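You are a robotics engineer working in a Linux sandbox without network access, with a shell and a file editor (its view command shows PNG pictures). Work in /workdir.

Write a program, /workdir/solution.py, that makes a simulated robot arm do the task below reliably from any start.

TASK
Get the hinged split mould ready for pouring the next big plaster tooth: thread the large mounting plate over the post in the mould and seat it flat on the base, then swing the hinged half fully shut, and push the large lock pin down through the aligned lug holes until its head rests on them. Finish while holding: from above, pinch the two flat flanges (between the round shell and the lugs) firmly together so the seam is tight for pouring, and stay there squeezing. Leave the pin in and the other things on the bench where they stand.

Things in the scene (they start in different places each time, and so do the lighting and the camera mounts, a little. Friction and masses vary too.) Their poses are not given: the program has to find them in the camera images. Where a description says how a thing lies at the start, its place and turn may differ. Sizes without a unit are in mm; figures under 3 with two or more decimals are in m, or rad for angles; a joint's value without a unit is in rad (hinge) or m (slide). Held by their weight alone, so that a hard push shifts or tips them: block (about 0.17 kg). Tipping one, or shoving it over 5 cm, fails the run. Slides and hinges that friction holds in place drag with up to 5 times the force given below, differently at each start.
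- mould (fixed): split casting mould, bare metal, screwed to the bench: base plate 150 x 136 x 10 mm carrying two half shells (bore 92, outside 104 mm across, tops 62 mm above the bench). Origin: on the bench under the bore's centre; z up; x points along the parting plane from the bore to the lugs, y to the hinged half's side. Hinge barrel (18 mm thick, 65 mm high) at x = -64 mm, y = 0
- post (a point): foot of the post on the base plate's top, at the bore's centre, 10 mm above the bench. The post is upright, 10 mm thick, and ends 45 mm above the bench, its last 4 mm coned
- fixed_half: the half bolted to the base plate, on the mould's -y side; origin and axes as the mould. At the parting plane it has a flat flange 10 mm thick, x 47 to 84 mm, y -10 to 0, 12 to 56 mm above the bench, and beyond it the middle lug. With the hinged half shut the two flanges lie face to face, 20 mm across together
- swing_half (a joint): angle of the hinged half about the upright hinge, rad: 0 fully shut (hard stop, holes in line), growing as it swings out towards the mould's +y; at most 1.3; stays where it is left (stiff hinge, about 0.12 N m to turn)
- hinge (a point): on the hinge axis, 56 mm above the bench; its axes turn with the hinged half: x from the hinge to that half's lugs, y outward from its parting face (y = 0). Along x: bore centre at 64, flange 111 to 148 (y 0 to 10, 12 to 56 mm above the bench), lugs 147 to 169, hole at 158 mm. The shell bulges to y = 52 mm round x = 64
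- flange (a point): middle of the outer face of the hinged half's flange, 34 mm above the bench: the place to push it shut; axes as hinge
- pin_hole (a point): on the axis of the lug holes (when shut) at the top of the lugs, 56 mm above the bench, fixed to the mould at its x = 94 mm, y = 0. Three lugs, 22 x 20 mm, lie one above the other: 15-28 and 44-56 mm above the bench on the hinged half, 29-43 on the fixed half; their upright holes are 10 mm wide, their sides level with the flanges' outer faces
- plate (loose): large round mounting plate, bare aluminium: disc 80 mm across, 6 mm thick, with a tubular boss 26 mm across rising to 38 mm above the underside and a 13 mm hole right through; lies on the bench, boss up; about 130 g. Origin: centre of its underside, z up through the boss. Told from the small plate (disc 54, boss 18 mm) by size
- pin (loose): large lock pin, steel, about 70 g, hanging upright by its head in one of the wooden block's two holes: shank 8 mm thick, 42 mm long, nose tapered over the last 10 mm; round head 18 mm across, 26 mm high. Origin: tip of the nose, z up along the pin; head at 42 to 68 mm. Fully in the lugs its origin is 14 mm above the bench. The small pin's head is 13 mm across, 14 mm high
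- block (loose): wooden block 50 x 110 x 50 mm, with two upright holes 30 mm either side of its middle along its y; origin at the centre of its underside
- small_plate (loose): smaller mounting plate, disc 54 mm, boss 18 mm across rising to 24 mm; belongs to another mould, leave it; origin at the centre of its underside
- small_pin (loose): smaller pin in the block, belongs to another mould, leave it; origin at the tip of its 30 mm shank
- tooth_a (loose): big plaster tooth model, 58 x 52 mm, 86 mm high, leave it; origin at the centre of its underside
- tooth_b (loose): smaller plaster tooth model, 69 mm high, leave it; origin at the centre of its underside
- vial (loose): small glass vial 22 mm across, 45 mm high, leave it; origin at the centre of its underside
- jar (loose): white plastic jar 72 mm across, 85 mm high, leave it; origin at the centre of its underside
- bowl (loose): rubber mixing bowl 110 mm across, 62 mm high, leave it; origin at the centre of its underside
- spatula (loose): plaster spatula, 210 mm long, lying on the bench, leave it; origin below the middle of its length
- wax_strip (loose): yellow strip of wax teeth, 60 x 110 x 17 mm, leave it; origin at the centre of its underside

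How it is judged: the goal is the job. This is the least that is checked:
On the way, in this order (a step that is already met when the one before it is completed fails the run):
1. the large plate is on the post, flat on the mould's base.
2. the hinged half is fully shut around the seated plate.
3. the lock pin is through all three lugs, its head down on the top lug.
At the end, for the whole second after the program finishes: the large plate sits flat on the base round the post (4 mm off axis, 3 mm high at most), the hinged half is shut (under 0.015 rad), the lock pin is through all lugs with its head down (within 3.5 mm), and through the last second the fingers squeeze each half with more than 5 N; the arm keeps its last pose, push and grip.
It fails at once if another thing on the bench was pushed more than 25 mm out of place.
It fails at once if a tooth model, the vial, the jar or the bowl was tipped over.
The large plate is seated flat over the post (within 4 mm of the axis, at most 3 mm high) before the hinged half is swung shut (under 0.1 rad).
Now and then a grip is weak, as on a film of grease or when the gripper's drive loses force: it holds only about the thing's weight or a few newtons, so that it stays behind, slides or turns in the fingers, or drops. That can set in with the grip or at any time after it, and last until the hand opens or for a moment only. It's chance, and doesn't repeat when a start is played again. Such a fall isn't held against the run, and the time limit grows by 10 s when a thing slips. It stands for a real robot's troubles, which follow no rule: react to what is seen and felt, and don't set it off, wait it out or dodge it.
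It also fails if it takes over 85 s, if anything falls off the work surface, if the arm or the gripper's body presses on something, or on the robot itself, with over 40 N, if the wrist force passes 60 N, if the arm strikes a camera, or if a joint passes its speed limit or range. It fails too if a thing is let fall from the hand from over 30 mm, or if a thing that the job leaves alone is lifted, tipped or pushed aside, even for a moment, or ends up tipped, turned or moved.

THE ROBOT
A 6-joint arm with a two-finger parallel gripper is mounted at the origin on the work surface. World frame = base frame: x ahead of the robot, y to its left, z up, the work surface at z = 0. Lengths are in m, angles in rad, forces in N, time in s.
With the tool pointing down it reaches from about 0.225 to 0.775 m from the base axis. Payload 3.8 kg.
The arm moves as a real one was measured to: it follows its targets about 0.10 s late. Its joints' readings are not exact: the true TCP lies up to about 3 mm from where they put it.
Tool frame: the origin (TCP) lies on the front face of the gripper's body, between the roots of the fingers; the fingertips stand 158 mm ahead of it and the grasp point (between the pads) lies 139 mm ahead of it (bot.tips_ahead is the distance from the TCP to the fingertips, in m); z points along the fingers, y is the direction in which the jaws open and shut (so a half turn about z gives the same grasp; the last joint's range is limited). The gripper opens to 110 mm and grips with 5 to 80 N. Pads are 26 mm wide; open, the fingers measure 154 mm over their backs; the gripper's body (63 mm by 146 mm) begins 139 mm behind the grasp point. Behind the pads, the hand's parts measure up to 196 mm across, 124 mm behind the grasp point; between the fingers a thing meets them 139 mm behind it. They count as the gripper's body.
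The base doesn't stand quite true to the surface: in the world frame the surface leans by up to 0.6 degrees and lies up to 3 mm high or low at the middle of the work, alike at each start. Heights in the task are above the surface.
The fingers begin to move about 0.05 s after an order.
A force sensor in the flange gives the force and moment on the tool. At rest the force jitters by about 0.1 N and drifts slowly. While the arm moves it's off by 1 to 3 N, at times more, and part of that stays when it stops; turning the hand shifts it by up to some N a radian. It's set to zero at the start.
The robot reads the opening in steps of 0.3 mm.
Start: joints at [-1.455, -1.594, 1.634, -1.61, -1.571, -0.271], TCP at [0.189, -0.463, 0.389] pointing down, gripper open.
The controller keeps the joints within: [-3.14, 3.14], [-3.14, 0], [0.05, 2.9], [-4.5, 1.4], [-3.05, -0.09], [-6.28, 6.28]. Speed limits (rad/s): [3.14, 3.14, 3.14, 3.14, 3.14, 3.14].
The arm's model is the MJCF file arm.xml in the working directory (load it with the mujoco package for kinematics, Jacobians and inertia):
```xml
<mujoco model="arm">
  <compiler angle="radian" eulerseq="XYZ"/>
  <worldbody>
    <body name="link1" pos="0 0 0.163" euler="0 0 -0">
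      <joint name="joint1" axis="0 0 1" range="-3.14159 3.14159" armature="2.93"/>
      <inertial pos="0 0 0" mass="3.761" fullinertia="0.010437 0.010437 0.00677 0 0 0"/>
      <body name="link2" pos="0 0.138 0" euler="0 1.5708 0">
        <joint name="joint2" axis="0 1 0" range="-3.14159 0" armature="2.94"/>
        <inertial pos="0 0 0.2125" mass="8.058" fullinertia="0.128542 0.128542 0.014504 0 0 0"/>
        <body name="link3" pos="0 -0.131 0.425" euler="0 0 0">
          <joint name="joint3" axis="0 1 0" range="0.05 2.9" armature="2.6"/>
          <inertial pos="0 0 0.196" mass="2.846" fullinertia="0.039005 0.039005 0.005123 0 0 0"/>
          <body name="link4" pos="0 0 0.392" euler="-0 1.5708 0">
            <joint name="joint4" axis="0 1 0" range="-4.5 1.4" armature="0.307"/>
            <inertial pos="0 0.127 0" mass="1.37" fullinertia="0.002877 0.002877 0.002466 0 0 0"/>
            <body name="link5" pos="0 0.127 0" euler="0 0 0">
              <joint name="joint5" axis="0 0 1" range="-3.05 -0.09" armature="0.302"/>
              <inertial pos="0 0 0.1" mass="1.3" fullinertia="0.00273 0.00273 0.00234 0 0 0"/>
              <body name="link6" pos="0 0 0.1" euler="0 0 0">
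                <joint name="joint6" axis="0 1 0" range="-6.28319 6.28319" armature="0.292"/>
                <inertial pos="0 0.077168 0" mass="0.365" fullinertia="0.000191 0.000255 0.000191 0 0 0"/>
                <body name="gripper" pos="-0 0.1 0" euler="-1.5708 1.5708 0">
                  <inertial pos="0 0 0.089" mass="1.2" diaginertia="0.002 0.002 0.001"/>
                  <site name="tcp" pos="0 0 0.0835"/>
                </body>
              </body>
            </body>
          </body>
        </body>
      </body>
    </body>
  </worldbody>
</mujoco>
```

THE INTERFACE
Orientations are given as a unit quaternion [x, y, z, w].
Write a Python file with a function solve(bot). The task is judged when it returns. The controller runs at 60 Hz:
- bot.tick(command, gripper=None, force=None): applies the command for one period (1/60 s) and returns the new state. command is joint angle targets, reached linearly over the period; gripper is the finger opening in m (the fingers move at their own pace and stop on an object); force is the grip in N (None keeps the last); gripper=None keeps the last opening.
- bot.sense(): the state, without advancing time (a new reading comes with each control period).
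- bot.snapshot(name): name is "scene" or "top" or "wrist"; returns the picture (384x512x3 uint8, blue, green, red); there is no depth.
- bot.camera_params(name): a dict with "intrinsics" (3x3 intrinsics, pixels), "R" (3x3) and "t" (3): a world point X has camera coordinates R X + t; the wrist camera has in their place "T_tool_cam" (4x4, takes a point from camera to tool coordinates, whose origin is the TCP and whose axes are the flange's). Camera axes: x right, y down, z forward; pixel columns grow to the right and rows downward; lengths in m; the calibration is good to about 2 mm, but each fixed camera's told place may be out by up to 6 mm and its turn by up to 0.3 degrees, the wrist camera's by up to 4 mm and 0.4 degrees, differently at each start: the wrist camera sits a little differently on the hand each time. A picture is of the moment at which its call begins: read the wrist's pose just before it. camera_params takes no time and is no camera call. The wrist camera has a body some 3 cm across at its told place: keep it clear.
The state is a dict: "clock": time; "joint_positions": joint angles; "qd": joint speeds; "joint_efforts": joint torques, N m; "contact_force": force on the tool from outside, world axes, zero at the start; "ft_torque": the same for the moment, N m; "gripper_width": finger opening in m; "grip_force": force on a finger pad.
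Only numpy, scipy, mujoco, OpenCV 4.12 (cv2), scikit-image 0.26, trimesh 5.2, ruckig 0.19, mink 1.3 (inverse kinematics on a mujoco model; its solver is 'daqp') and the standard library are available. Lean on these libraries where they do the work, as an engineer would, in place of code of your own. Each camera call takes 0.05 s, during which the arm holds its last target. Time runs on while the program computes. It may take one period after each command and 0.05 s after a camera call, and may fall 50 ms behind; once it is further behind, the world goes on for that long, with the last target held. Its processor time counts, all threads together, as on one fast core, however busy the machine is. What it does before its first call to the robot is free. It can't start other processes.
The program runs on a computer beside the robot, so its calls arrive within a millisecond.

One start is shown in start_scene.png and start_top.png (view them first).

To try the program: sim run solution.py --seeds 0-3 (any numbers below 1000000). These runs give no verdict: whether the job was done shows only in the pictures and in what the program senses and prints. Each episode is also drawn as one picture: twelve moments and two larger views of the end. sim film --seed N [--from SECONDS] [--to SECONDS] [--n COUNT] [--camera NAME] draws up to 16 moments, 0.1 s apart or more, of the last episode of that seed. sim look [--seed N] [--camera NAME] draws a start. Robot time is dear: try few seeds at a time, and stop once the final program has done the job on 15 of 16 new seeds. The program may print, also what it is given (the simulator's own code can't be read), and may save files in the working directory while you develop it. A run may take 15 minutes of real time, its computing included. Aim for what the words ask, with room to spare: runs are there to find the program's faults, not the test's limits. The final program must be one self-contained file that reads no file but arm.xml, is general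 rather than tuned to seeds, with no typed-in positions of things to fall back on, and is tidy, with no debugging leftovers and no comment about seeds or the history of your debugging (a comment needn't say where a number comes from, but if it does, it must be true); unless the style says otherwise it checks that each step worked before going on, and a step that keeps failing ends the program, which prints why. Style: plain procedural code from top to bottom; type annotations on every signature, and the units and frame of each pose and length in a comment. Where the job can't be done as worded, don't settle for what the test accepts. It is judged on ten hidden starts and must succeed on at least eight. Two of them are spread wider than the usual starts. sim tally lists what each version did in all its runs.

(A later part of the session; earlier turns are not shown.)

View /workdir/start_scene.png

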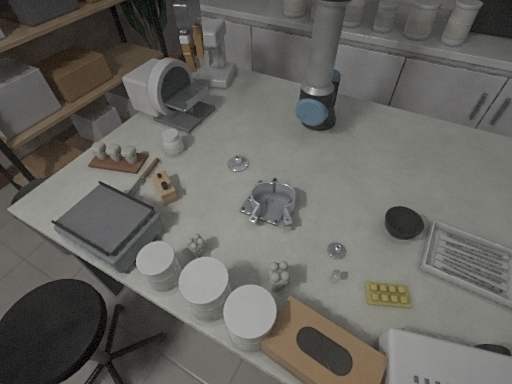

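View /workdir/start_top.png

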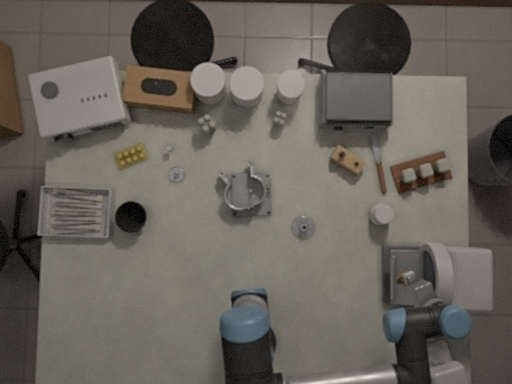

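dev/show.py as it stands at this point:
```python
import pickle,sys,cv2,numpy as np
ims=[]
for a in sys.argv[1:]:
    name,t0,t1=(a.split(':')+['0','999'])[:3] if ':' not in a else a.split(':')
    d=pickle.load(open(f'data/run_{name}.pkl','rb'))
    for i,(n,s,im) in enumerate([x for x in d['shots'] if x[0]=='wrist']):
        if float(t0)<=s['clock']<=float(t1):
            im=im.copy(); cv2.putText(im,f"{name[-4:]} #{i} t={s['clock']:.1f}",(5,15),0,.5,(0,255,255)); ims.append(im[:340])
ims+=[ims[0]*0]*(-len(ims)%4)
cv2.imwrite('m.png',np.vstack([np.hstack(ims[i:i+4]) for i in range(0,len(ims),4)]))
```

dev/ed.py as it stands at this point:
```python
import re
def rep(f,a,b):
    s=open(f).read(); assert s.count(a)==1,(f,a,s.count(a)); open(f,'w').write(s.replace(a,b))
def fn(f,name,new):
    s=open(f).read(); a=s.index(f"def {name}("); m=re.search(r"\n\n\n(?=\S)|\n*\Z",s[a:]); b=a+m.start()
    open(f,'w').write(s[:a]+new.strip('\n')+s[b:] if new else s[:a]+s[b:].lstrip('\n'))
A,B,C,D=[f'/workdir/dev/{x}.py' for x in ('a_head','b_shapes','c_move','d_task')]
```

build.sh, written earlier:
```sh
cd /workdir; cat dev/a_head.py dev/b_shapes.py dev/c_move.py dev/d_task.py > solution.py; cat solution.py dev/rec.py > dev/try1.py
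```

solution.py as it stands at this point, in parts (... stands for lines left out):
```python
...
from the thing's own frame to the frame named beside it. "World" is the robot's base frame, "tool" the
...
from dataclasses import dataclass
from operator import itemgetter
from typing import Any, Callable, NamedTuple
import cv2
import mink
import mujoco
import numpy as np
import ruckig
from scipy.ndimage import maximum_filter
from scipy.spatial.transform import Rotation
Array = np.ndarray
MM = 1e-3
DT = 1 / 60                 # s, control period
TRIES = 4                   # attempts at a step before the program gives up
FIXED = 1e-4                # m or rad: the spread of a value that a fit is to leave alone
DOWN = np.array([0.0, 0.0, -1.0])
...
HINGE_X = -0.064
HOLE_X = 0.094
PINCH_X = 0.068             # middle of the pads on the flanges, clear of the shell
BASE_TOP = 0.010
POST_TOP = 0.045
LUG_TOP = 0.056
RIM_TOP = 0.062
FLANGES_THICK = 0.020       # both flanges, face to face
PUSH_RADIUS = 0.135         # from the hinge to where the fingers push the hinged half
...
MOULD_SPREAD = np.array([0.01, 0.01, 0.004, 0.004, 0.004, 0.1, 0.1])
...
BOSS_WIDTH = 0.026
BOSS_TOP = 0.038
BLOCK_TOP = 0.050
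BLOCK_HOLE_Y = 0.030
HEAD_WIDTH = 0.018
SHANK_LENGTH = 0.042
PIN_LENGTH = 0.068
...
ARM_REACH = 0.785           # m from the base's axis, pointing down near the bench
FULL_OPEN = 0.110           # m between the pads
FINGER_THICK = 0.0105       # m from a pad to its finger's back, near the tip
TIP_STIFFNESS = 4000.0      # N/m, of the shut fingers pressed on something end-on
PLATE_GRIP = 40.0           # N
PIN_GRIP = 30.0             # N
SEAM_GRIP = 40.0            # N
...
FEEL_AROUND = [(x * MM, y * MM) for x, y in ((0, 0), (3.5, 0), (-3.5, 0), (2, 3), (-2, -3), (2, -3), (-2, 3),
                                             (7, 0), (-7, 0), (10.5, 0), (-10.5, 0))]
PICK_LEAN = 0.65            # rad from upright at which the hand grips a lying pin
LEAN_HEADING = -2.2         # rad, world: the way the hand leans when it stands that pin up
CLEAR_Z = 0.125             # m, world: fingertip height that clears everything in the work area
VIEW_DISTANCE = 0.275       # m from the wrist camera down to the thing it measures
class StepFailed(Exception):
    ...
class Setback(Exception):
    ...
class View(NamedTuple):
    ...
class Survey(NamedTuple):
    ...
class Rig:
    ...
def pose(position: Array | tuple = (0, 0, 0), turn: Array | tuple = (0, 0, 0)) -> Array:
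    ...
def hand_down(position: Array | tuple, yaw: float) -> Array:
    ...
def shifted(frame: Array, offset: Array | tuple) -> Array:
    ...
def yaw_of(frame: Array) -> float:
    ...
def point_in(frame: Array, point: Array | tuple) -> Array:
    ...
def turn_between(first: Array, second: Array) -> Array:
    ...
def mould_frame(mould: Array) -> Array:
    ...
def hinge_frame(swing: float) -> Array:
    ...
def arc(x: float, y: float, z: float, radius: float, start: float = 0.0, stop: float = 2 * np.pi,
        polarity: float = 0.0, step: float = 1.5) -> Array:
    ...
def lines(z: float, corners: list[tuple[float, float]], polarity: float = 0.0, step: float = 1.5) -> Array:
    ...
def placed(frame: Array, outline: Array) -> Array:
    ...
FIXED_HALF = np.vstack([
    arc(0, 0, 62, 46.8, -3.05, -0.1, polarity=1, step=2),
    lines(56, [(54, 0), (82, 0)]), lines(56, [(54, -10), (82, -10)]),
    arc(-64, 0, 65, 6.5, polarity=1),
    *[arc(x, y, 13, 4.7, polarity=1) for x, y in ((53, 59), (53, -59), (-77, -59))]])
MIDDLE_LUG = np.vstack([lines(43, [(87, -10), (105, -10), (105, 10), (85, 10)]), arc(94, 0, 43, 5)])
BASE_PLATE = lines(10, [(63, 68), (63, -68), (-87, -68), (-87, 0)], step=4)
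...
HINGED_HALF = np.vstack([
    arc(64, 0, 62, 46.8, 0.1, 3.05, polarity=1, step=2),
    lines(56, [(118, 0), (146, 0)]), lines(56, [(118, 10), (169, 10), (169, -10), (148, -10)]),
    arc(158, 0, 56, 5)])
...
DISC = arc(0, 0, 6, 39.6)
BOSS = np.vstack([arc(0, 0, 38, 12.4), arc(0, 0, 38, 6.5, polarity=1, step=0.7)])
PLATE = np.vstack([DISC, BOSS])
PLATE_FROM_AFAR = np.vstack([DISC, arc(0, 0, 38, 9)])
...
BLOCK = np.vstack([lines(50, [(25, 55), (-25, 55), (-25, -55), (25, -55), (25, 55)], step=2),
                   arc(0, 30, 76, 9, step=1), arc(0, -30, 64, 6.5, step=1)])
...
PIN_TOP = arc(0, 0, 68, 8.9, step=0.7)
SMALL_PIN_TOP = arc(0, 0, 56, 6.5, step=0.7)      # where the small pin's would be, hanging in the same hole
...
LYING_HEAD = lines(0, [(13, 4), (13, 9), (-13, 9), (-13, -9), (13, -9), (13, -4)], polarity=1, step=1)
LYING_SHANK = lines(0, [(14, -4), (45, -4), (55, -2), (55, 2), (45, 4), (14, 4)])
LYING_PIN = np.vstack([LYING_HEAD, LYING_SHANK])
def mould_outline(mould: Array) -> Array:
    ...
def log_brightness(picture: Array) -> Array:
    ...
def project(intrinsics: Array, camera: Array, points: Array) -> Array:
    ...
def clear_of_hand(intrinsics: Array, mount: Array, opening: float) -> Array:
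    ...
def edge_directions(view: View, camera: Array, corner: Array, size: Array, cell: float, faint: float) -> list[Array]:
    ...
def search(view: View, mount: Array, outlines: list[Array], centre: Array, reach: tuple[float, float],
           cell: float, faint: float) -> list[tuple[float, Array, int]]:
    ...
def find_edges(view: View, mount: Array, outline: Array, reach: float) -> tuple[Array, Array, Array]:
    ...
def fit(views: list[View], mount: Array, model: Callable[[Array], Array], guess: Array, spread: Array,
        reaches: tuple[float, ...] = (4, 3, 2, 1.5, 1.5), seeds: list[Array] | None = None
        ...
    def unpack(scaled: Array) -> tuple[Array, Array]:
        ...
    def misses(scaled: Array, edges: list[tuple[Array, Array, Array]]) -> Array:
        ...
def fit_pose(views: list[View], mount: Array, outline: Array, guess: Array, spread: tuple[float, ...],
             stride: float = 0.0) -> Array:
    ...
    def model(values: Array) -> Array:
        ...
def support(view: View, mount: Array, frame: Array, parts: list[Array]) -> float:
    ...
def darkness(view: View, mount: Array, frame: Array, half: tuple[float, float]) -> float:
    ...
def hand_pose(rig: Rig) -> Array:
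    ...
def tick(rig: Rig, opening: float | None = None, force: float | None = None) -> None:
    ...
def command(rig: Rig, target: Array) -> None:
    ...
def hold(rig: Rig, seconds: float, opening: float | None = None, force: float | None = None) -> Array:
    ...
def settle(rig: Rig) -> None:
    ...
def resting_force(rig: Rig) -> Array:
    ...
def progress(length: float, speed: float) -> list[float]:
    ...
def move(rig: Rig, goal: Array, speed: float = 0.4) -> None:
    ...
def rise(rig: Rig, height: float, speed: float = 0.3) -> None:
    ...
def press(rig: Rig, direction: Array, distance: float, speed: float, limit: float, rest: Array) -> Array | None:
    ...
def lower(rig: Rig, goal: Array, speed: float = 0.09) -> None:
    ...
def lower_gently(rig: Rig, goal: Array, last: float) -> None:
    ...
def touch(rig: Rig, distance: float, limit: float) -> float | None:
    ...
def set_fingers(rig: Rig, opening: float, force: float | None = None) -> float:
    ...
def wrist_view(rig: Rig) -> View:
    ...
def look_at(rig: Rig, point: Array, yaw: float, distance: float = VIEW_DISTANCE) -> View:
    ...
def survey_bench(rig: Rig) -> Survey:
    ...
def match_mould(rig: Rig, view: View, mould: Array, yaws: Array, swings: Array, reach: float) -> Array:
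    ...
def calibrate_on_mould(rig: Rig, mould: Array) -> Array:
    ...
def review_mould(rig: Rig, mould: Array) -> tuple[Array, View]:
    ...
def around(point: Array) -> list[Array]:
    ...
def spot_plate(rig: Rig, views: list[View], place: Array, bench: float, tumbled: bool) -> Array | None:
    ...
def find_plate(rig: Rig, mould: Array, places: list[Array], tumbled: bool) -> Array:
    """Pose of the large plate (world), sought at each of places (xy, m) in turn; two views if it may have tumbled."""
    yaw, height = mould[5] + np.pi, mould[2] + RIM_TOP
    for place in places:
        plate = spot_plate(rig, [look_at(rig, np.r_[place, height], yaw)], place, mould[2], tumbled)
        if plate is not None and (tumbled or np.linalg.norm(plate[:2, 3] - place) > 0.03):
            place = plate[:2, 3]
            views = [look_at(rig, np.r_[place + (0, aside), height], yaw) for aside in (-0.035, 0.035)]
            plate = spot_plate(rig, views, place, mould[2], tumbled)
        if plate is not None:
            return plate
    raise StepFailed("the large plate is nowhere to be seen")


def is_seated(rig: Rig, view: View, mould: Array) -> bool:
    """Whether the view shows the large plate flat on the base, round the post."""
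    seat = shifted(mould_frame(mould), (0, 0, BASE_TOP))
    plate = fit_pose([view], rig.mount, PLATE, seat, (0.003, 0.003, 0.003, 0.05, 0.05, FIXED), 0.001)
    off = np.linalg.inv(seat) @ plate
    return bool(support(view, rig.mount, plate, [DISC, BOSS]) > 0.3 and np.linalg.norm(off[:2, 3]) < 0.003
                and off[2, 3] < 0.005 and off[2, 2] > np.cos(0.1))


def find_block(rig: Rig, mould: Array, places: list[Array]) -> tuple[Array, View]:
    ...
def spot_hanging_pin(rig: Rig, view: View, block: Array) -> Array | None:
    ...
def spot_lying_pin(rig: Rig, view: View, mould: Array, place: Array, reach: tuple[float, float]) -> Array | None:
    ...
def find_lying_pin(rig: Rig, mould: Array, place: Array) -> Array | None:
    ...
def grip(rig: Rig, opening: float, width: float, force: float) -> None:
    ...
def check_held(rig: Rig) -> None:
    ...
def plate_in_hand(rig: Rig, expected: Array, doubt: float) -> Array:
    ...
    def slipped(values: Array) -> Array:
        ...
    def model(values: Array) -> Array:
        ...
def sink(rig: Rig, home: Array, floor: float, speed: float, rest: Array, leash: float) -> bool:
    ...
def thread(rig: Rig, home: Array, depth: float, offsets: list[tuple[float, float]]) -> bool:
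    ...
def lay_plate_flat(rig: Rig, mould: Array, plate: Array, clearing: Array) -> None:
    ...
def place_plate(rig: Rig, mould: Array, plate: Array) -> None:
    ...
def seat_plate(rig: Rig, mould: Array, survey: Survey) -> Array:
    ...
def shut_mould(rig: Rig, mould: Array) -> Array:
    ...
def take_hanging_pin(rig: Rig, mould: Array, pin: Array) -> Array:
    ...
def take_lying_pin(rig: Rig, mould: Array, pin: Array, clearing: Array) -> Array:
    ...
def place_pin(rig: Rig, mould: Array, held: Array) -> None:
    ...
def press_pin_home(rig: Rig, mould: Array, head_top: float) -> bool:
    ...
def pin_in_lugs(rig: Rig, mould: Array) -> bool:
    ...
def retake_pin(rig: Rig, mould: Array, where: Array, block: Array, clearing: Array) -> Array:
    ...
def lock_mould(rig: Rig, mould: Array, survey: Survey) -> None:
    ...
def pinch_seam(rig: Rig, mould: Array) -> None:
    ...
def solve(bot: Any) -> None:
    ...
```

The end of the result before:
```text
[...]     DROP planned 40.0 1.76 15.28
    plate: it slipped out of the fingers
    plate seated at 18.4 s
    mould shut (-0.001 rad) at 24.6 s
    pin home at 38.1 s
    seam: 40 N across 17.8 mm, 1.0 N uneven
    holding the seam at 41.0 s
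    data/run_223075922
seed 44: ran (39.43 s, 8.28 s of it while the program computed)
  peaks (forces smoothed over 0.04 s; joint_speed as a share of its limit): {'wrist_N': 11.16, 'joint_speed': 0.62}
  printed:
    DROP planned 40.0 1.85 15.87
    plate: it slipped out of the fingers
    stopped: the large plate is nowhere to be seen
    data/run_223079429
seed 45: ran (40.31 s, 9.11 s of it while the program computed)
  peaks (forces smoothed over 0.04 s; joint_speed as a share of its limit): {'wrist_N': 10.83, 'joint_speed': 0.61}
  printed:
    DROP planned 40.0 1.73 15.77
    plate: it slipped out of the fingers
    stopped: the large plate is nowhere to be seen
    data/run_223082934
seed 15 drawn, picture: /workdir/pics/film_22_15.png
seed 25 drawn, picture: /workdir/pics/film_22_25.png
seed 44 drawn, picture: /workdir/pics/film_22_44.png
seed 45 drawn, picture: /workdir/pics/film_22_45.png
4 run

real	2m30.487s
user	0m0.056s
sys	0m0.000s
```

```bash
cd /workdir; python dev/show.py 223079429:15:27 223082934:15:27 223151702:15:22; for r in 223079429 223082934 223151702; do echo; awk '$1>15 && $1<23' data/run_$r.txt | grep -v -e darkness | sed 's/np.float64//; s/array//g' | cut -c1-100; done; cat data/run_2231*.txt data/run_22307*.txt | grep 'None.*peak' | awk '{print $(NF-2),$(NF-1),$NF}' | sort | awk '{a[$1" "$2]=a[$1" "$2]" "substr($3,6)} END{for(k in a) print k,a[k]}'
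```

View /workdir/m.png

```text

17.26 match_mould [ 519.2 -126.4    0.8   -2.9    5.4   54.6  593. ]
17.26 support 0.28 (([ 519.1, -127.2,   13. ]), ([ 0.06, -0.01,  1.  ]), ([ 1.  ,  0.05, -0.06]))
18.37 support 0.11 (([513.2,  25.6,   1. ]), ([-0.,  0.,  1.]), ([ 1., -0.,  0.]))
18.37 support 0.22 (([ 516.9, -130.7,    1.3]), ([0., 0., 1.]), ([ 1., -0., -0.]))
18.37 support 0.24 (([517.1,  19.7,  22.1]), ([-0.51,  0.24,  0.82]), ([0.86, 0.08, 0.51]))
18.37 support 0.26 (([ 489.7, -127.6,   19.4]), ([ 0.76, -0.02,  0.65]), ([ 0.65,  0.01, -0.76]))
18.37 support 0.16 (([516.2,  25.6,  19.7]), ([ 0.59, -0.41,  0.7 ]), ([ 0.79,  0.12, -0.59]))
18.37 support 0.23 (([559.4, -29.4,  17.4]), ([ 0.63, -0.09,  0.77]), ([ 0.77,  0.  , -0.63]))
18.37 support 0.23 (([521.9,  16.3,  35.3]), ([-0.33,  0.47,  0.82]), ([0.94, 0.11, 0.31]))
18.37 support 0.15 (([501.4, -80.7,  38.4]), ([0.22, 0.17, 0.96]), ([ 0.98, -0.01, -0.22]))
18.37 support 0.23 (([521.9,  16.1,  35.9]), ([-0.33,  0.46,  0.82]), ([0.94, 0.1 , 0.31]))
18.37 support 0.29 (([508.1, -84.6,  61.7]), ([-0.46,  0.25,  0.85]), ([0.89, 0.07, 0.46]))
18.37 support 0.11 (([512.8,  14. ,  71.3]), ([0.2 , 0.15, 0.97]), ([ 0.98, -0.03, -0.19]))
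18.37 support 0.10 (([509.6, -79.7,  64.8]), ([ 0.02, -0.45,  0.89]), ([ 1.  ,  0.01, -0.02]))
20.81 support 0.18 (([ 466.8, -142. ,    1.1]), ([-0.,  0.,  1.]), ([ 1., -0.,  0.]))
20.81 support 0.11 (([ 380.9, -235.9,    1.1]), ([-0., -0.,  1.]), ([ 1., -0.,  0.]))
20.81 support 0.11 (([ 389.3, -227. ,   20.2]), ([ 0.19, -0.44,  0.87]), ([ 0.98,  0.03, -0.2 ]))
20.81 support 0.19 (([ 467. , -161. ,   10.2]), ([-0.12,  0.5 ,  0.86]), ([0.99, 0.06, 0.1 ]))
20.81 support 0.14 (([ 406.7, -238.3,   19.3]), ([-0.27,  0.05,  0.96]), ([0.96, 0.  , 0.27]))
20.81 support 0.16 (([ 462.8, -153. ,   23.2]), ([-0.13,  0.54,  0.83]), ([0.99, 0.07, 0.11]))
20.81 support 0.14 (([ 402.2, -214.9,   48.2]), ([-0.21, -0.14,  0.97]), ([ 0.98, -0.01,  0.21]))
20.81 support 0.21 (([ 457.4, -157.5,   19.3]), ([0.07, 0.46, 0.88]), ([ 1.  , -0.03, -0.06]))
20.81 support 0.14 (([ 402.4, -210.4,   55.8]), ([-0.22, -0.14,  0.96]), ([ 0.97, -0.01,  0.23]))
20.81 support 0.16 (([ 454.7, -146.2,   46.9]), ([0.01, 0.37, 0.93]), ([ 1.  , -0.  , -0.01]))
20.81 support 0.16 (([ 406.4, -210.7,   69.1]), ([-0.36,  0.01,  0.93]), ([ 0.93, -0.  ,  0.36]))
20.81 support 0.15 (([ 451.4, -144.7,   83.6]), ([-0.12,  0.5 ,  0.86]), ([0.99, 0.06, 0.1 ]))

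17.23 match_mould [501.2  -2.9   1.5  -2.4  -6.3  52.1 803.3]
17.23 support 0.27 (([501.8,  -3.5,  15.2]), ([0.01, 0.08, 1.  ]), ([ 1.  ,  0.05, -0.02]))
18.48 support 0.03 (([522.9,  31.5,   1.2]), ([-0., -0.,  1.]), ([1., 0., 0.]))
18.48 support 0.15 (([557.1, -53.6,   1.3]), ([ 0., -0.,  1.]), ([ 1., -0., -0.]))
18.48 support 0.12 (([483.5, 213.2, -10.5]), ([-0.02, -0.61,  0.79]), ([ 1.  , -0.01,  0.03]))
18.48 support 0.27 (([493.3, -26.3,  -5.5]), ([0.26, 0.64, 0.73]), ([ 0.96, -0.06, -0.29]))
18.48 support 0.10 (([483.2, 201.7,  38.3]), ([-0.04, -0.68,  0.73]), ([ 1.  , -0.02,  0.04]))
18.48 support 0.11 (([518.8,  32.3,  39.8]), ([0.21, 0.68, 0.71]), ([ 0.97, -0.03, -0.25]))
18.48 support 0.13 (([483.4, 201.8,  39.4]), ([-0.07, -0.71,  0.71]), ([ 1.  , -0.04,  0.06]))
18.48 support 0.09 (([518. ,  32.5,  41.6]), ([ 0.14, -0.38,  0.91]), ([ 0.99,  0.01, -0.15]))
18.48 support 0.10 (([517.8,  32.6,  56.1]), ([ 0.32, -0.38,  0.87]), ([ 0.95,  0.09, -0.31]))
18.48 support 0.17 (([504.8,  -9.4,  58. ]), ([0.2 , 0.08, 0.98]), ([ 0.98,  0.  , -0.2 ]))
18.48 support 0.29 (([522.6,  37.8,  73.6]), ([-0.34, -0.57,  0.75]), ([ 0.93, -0.1 ,  0.34]))
18.48 support 0.10 (([484.8, 196.5,  68.4]), ([-0.45, -0.25,  0.86]), ([ 0.89, -0.06,  0.45]))
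20.90 support 0.08 (([428.3, -60.6,   1.3]), ([ 0., -0.,  1.]), ([ 1., -0., -0.]))
20.90 support 0.00 (([476.7,  36.9,   1.3]), ([0., 0., 1.]), ([ 1., -0., -0.]))
20.90 support 0.24 (([439.8, -41.5,  15.4]), ([-0.33, -0.39,  0.86]), ([ 0.94, -0.08,  0.32]))
20.90 support 0.21 (([448.8,  54.3,   3.9]), ([-0.52,  0.04,  0.85]), ([0.85, 0.01, 0.52]))
20.90 support 0.22 (([437.6, -37.1,  25.3]), ([-0.31, -0.39,  0.87]), ([ 0.95, -0.08,  0.3 ]))
20.90 support 0.18 (([447. ,  56.4,  21.2]), ([-0.55, -0.  ,  0.83]), ([0.83, 0.  , 0.55]))
20.90 support 0.25 (([427.7, -34.9,  28.3]), ([-0.06, -0.4 ,  0.91]), ([ 1.  , -0.02,  0.05]))
20.90 support 0.16 (([437.5,  48.4,  28.2]), ([-0.36,  0.21,  0.91]), ([0.93, 0.04, 0.35]))
20.90 support 0.18 (([439.9, -35.8,  44.7]), ([-0.43, -0.21,  0.88]), ([ 0.9 , -0.05,  0.43]))
20.90 support 0.14 (([435.8,  50.1,  46. ]), ([-0.47,  0.19,  0.86]), ([0.88, 0.07, 0.46]))
20.90 support 0.15 (([434.8,  45.4,  69.7]), ([-0.48,  0.26,  0.84]), ([0.88, 0.07, 0.47]))
20.90 support 0.19 (([438.5, -30.7,  63. ]), ([-0.48, -0.25,  0.84]), ([ 0.88, -0.07,  0.48]))

15.79 support 0.73 (([437.7, 254.1,   0.1]), ([0., 0., 1.]), ([ 1.,  0., -0.]))
15.79 support 0.00 (([389.7, 411.7,   1. ]), ([-0., -0.,  1.]), ([1., 0., 0.]))
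17.96 support 0.69 (([437.8, 254.1,   0.2]), ([0., 0., 1.]), ([ 1., -0., -0.]))
17.96 support 0.76 (([437.8, 254.1,   0.2]), ([0., 0., 1.]), ([ 1., -0., -0.]))
19.62 press ((69.9), None, ([437.8, 254.1,  46.2])) v=0.2 lim=8.0 peak=2.7
20.59 press ((32.0), None, ([437.8, 254.1,  14.2])) v=0.06 lim=8.0 peak=1.6
20.96 set_fingers ((0.0, 10.0), 23.5, 10.0)
21.16 set_fingers ((0.0, 40.0), 21.2, 40.0)
v=0.06 lim=8.0  1.6 2.1 2.1 2.2
v=0.05 lim=8.0  2.1 2.4
v=0.015 lim=5.0  1.6 1.8 1.8
v=0.2 lim=8.0  2.6 2.7 2.9 3.1 3.4 3.5
v=0.09 lim=8.0  2.1 2.3 2.5 2.7
v=0.035 lim=5.0  1.6 1.8 1.8 1.9 1.9 1.9 2.2
```

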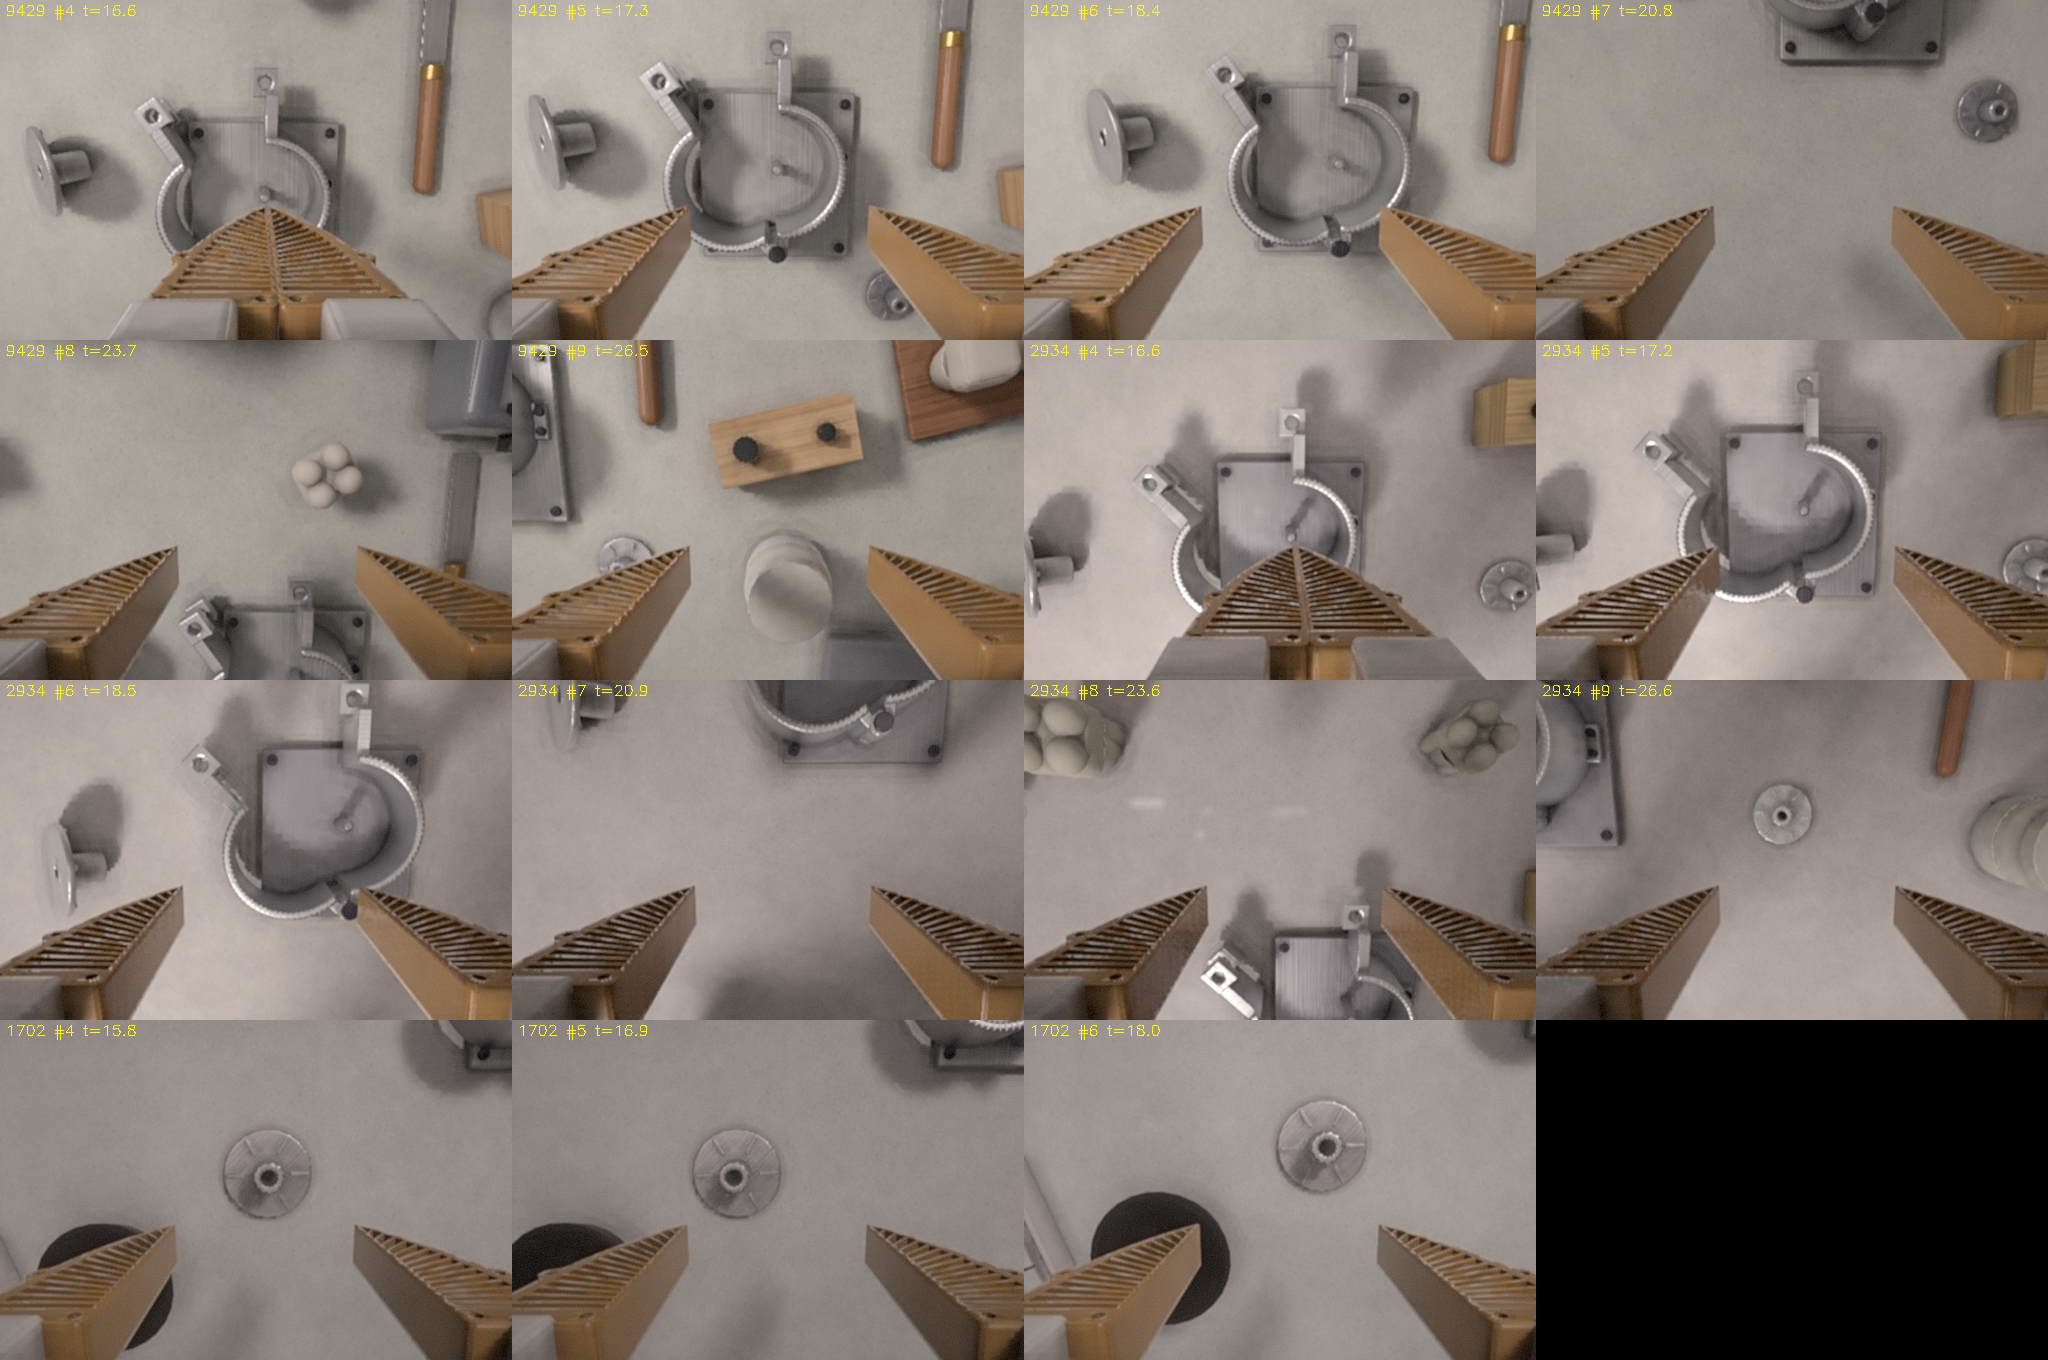

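```bash
cd /workdir; cat > dev/e9.py <<'E'
from ed import *
rep(D,"[DISC, BOSS]) > 0.3 and","[DISC, BOSS]) > 0.42 and")
rep(D,'raise StepFailed("the large plate is nowhere to be seen")','raise StepFailed("the large plate is nowhere to be seen with its boss up")')
E
(cd dev; python e9.py); sh dev/build.sh
cat > dev/hook2.py <<'E'

import random as _r
_H=dict(armed=False,done=False,until=None,d=_r.uniform(.010,.028))
_MM=mujoco.MjModel.from_xml_path('arm.xml'); _DD=mujoco.MjData(_MM)
def _HOOK(s,g,f):
    now=_NOW[0]
    if g==0.0 and f==40.0 and not _H['done']: _H['armed']=True
    if _H['armed'] and not _H['done'] and s.last['grip_force']>10:
        _DD.qpos[:]=s.last['joint_positions']; mujoco.mj_kinematics(_MM,_DD)
        if np.linalg.norm(_DD.site_xpos[0][:2]-_KEEP['mould'][:2])<_H['d']+.02:
            _H['done']=True; _H['until']=now+.15; print('DROP',_H['d'],now); return .032,None
    if _H['until'] and now>=_H['until']:
        _H['until']=None; return 0.0,None
    return g,f
E
cat dev/try1.py dev/hook2.py > dev/try2.py; time sim run dev/try2.py --seeds 15,44,45
```

```text
seed 15: ran (42.37 s, 1.17 s of it while the program computed)
  peaks (forces smoothed over 0.04 s; joint_speed as a share of its limit): {'wrist_N': 26.1, 'joint_speed': 0.61}
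  printed:
    DROP 0.015821336415079445 16.0
    plate: it slipped out of the fingers
    plate seated at 17.0 s
    mould shut (-0.002 rad) at 23.9 s
    pin home at 38.1 s
    seam: 40 N across 17.8 mm, 0.2 N uneven
    holding the seam at 41.0 s
    data/run_223292361
seed 44: ran (67.88 s, 2.53 s of it while the program computed)
  peaks (forces smoothed over 0.04 s; joint_speed as a share of its limit): {'wrist_N': 27.3, 'joint_speed': 0.62}
  printed:
    DROP 0.018881944939017542 16.1
    plate: it slipped out of the fingers
    plate seated at 43.0 s
    mould shut (-0.001 rad) at 49.4 s
    pin home at 63.2 s
    seam: 40 N across 17.8 mm, 0.9 N uneven
    holding the seam at 66.4 s
    data/run_223350464
seed 45: ran (41.81 s, 1.32 s of it while the program computed)
  peaks (forces smoothed over 0.04 s; joint_speed as a share of its limit): {'wrist_N': 26.95, 'joint_speed': 0.61}
  printed:
    DROP 0.021899631166957367 16.2083
    plate: it slipped out of the fingers
    plate seated at 17.3 s
    mould shut (-0.002 rad) at 24.0 s
    pin home at 37.5 s
    seam: 40 N across 17.8 mm, 0.7 N uneven
    holding the seam at 40.4 s
    data/run_223287286
seed 15 drawn, picture: /workdir/pics/film_25_15.png
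seed 44 drawn, picture: /workdir/pics/film_25_44.png
seed 45 drawn, picture: /workdir/pics/film_25_45.png
3 run

real	2m29.953s
user	0m0.049s
sys	0m0.008s
```

```bash
cd /workdir; python dev/show.py 223350464:15:50 223292361:15:25 223287286:16:18;  awk '$1>15 && $1<44' data/run_223350464.txt | grep -v -e darkness | sed 's/np.float64//; s/array//g' | cut -c1-110
```

View /workdir/m.png

```text
17.13 match_mould [ 519.2 -126.3    0.6   -4.     3.7   54.4  600.2]
17.13 support 0.14 (([ 518.7, -125.8,   14.2]), ([0.01, 0.07, 1.  ]), ([ 1.  ,  0.05, -0.01]))
18.15 support 0.14 (([ 510.6, -144. ,    1. ]), ([-0., -0.,  1.]), ([1., 0., 0.]))
18.15 support 0.07 (([496.6, -90.6,   1.2]), ([-0.,  0.,  1.]), ([ 1., -0.,  0.]))
18.15 support 0.35 (([ 520.1, -148.1,    9.3]), ([ 0.23, -0.47,  0.85]), ([ 0.97,  0.05, -0.24]))
18.15 support 0.16 (([561.8, -22. ,   0.3]), ([ 0.64, -0.07,  0.76]), ([ 0.77,  0.  , -0.64]))
18.15 support 0.49 (([ 515.2, -141.4,   43.6]), ([-0.08, -0.48,  0.88]), ([ 1.  , -0.03,  0.07]))
18.15 support 0.14 (([502.7, -95.7,  28.8]), ([-0.14, -0.19,  0.97]), ([ 0.99, -0.02,  0.14]))
18.15 support 0.49 (([ 515.3, -141.4,   43.6]), ([-0.08, -0.48,  0.88]), ([ 1.  , -0.04,  0.07]))
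18.15 support 0.20 (([510. , -96. ,  45.4]), ([ 0.35, -0.55,  0.76]), ([ 0.93,  0.12, -0.34]))
18.15 support 0.47 (([ 516.1, -139.3,   55.2]), ([-0.08, -0.49,  0.87]), ([ 1.  , -0.04,  0.07]))
18.15 support 0.11 (([496.3, -91. ,  47.7]), ([ 0.1 , -0.18,  0.98]), ([ 0.99,  0.02, -0.1 ]))
18.15 support 0.37 (([ 517.2, -137.4,   65.6]), ([-0.08, -0.5 ,  0.86]), ([ 1.  , -0.04,  0.07]))
18.15 support 0.32 (([504.4, -89.3,  77.1]), ([-0.55, -0.05,  0.83]), ([0.84, 0.  , 0.55]))
20.91 support 0.15 (([ 506.8, -130.9,    1.4]), ([ 0., -0.,  1.]), ([ 1.,  0., -0.]))
20.91 support 0.14 (([ 506.8, -130.9,    1.4]), ([ 0., -0.,  1.]), ([ 1.,  0., -0.]))
20.91 support 0.22 (([ 515.1, -132.1,   30.8]), ([0.26, 0.46, 0.85]), ([ 0.96, -0.06, -0.26]))
20.91 support 0.12 (([ 515.1, -132.1,   30.8]), ([0.26, 0.46, 0.85]), ([ 0.96, -0.06, -0.26]))
20.91 support 0.50 (([ 515.8, -138.8,   37.1]), ([-0.1 , -0.49,  0.86]), ([ 1.  , -0.05,  0.08]))
20.91 support 0.41 (([ 515.8, -138.8,   37.1]), ([-0.1 , -0.49,  0.86]), ([ 1.  , -0.05,  0.08]))
20.91 support 0.51 (([ 513.9, -138.5,   50.3]), ([-0.01, -0.51,  0.86]), ([ 1.  , -0.  ,  0.01]))
20.91 support 0.31 (([ 513.9, -138.5,   50.3]), ([-0.01, -0.51,  0.86]), ([ 1.  , -0.  ,  0.01]))
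20.91 support 0.42 (([ 516.8, -140.1,   56. ]), ([-0.07, -0.47,  0.88]), ([ 1.  , -0.03,  0.06]))
20.91 support 0.21 (([ 516.8, -140.1,   56. ]), ([-0.07, -0.47,  0.88]), ([ 1.  , -0.03,  0.06]))
20.91 support 0.47 (([ 517.6, -141.6,   58.5]), ([-0.1 , -0.45,  0.89]), ([ 1.  , -0.04,  0.09]))
20.91 support 0.23 (([ 517.6, -141.6,   58.5]), ([-0.1 , -0.45,  0.89]), ([ 1.  , -0.04,  0.09]))
23.37 press ((35.1), None, ([ 513.3, -152.1,   81.5])) v=0.15 lim=8.0 peak=2.7
24.77 press (30.0, None, ([ 513.3, -152.1,   51.5])) v=0.03 lim=4.0 peak=1.6
25.12 set_fingers ((0.0, 10.0), 23.2, 10.0)
25.32 set_fingers ((0.0, 40.0), 22.4, 39.9)
28.92 press ((100.6), None, ([369.1, 107.6,  44.4])) v=0.15 lim=8.0 peak=3.1
29.70 press (30.0, ([-0.4,  1. ,  7. ]), ([369.1, 107.6,  31.9])) v=0.03 lim=4.0 peak=7.3
30.15 set_fingers ((0.046,), 45.7, 0.0)
32.13 support 0.70 (([376.1, 115.3,   0.3]), ([-0.,  0.,  1.]), ([1., 0., 0.]))
32.13 support 0.05 (([450.3, -20.9,   1.1]), ([0., 0., 1.]), ([ 1.,  0., -0.]))
33.73 press ((70.3), None, ([376.1, 115.3,  46.3])) v=0.2 lim=8.0 peak=2.8
34.72 press ((32.0), None, ([376.1, 115.3,  14.3])) v=0.06 lim=8.0 peak=1.9
35.10 set_fingers ((0.0, 10.0), 24.3, 10.0)
35.30 set_fingers ((0.0, 40.0), 22.7, 40.0)
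37.37 plate_in_hand ((([-0., -0., 14.]), ([-0.,  0., -1.]), ([-1., -0., -0.])), (([-0., -0., 14.]), ([-0.,  0.
39.15 press ((23.0), None, ([ 519.4, -126.1,   63.1])) v=0.035 lim=5.0 peak=2.0
40.05 press ((11.0), None, ([ 519.4, -126.1,   52.1])) v=0.015 lim=5.0 peak=2.2
40.90 press ((23.0), None, ([ 519.4, -126.1,   29.1])) v=0.035 lim=5.0 peak=1.7
41.50 press ((7.0), ([-1.5,  1.5,  9.9]), ([ 519.4, -126.1,   23.5])) v=0.012 lim=5.0 peak=11.9
41.80 set_fingers ((0.04,), 40.0, 0.0)
43.02 match_mould [ 519.2 -126.4    0.7   -3.9    4.1   54.1  600.7]
43.02 support 0.74 (([ 518.9, -126.6,    9.2]), ([-0.01,  0.01,  1.  ]), ([1.  , 0.05, 0.01]))
```

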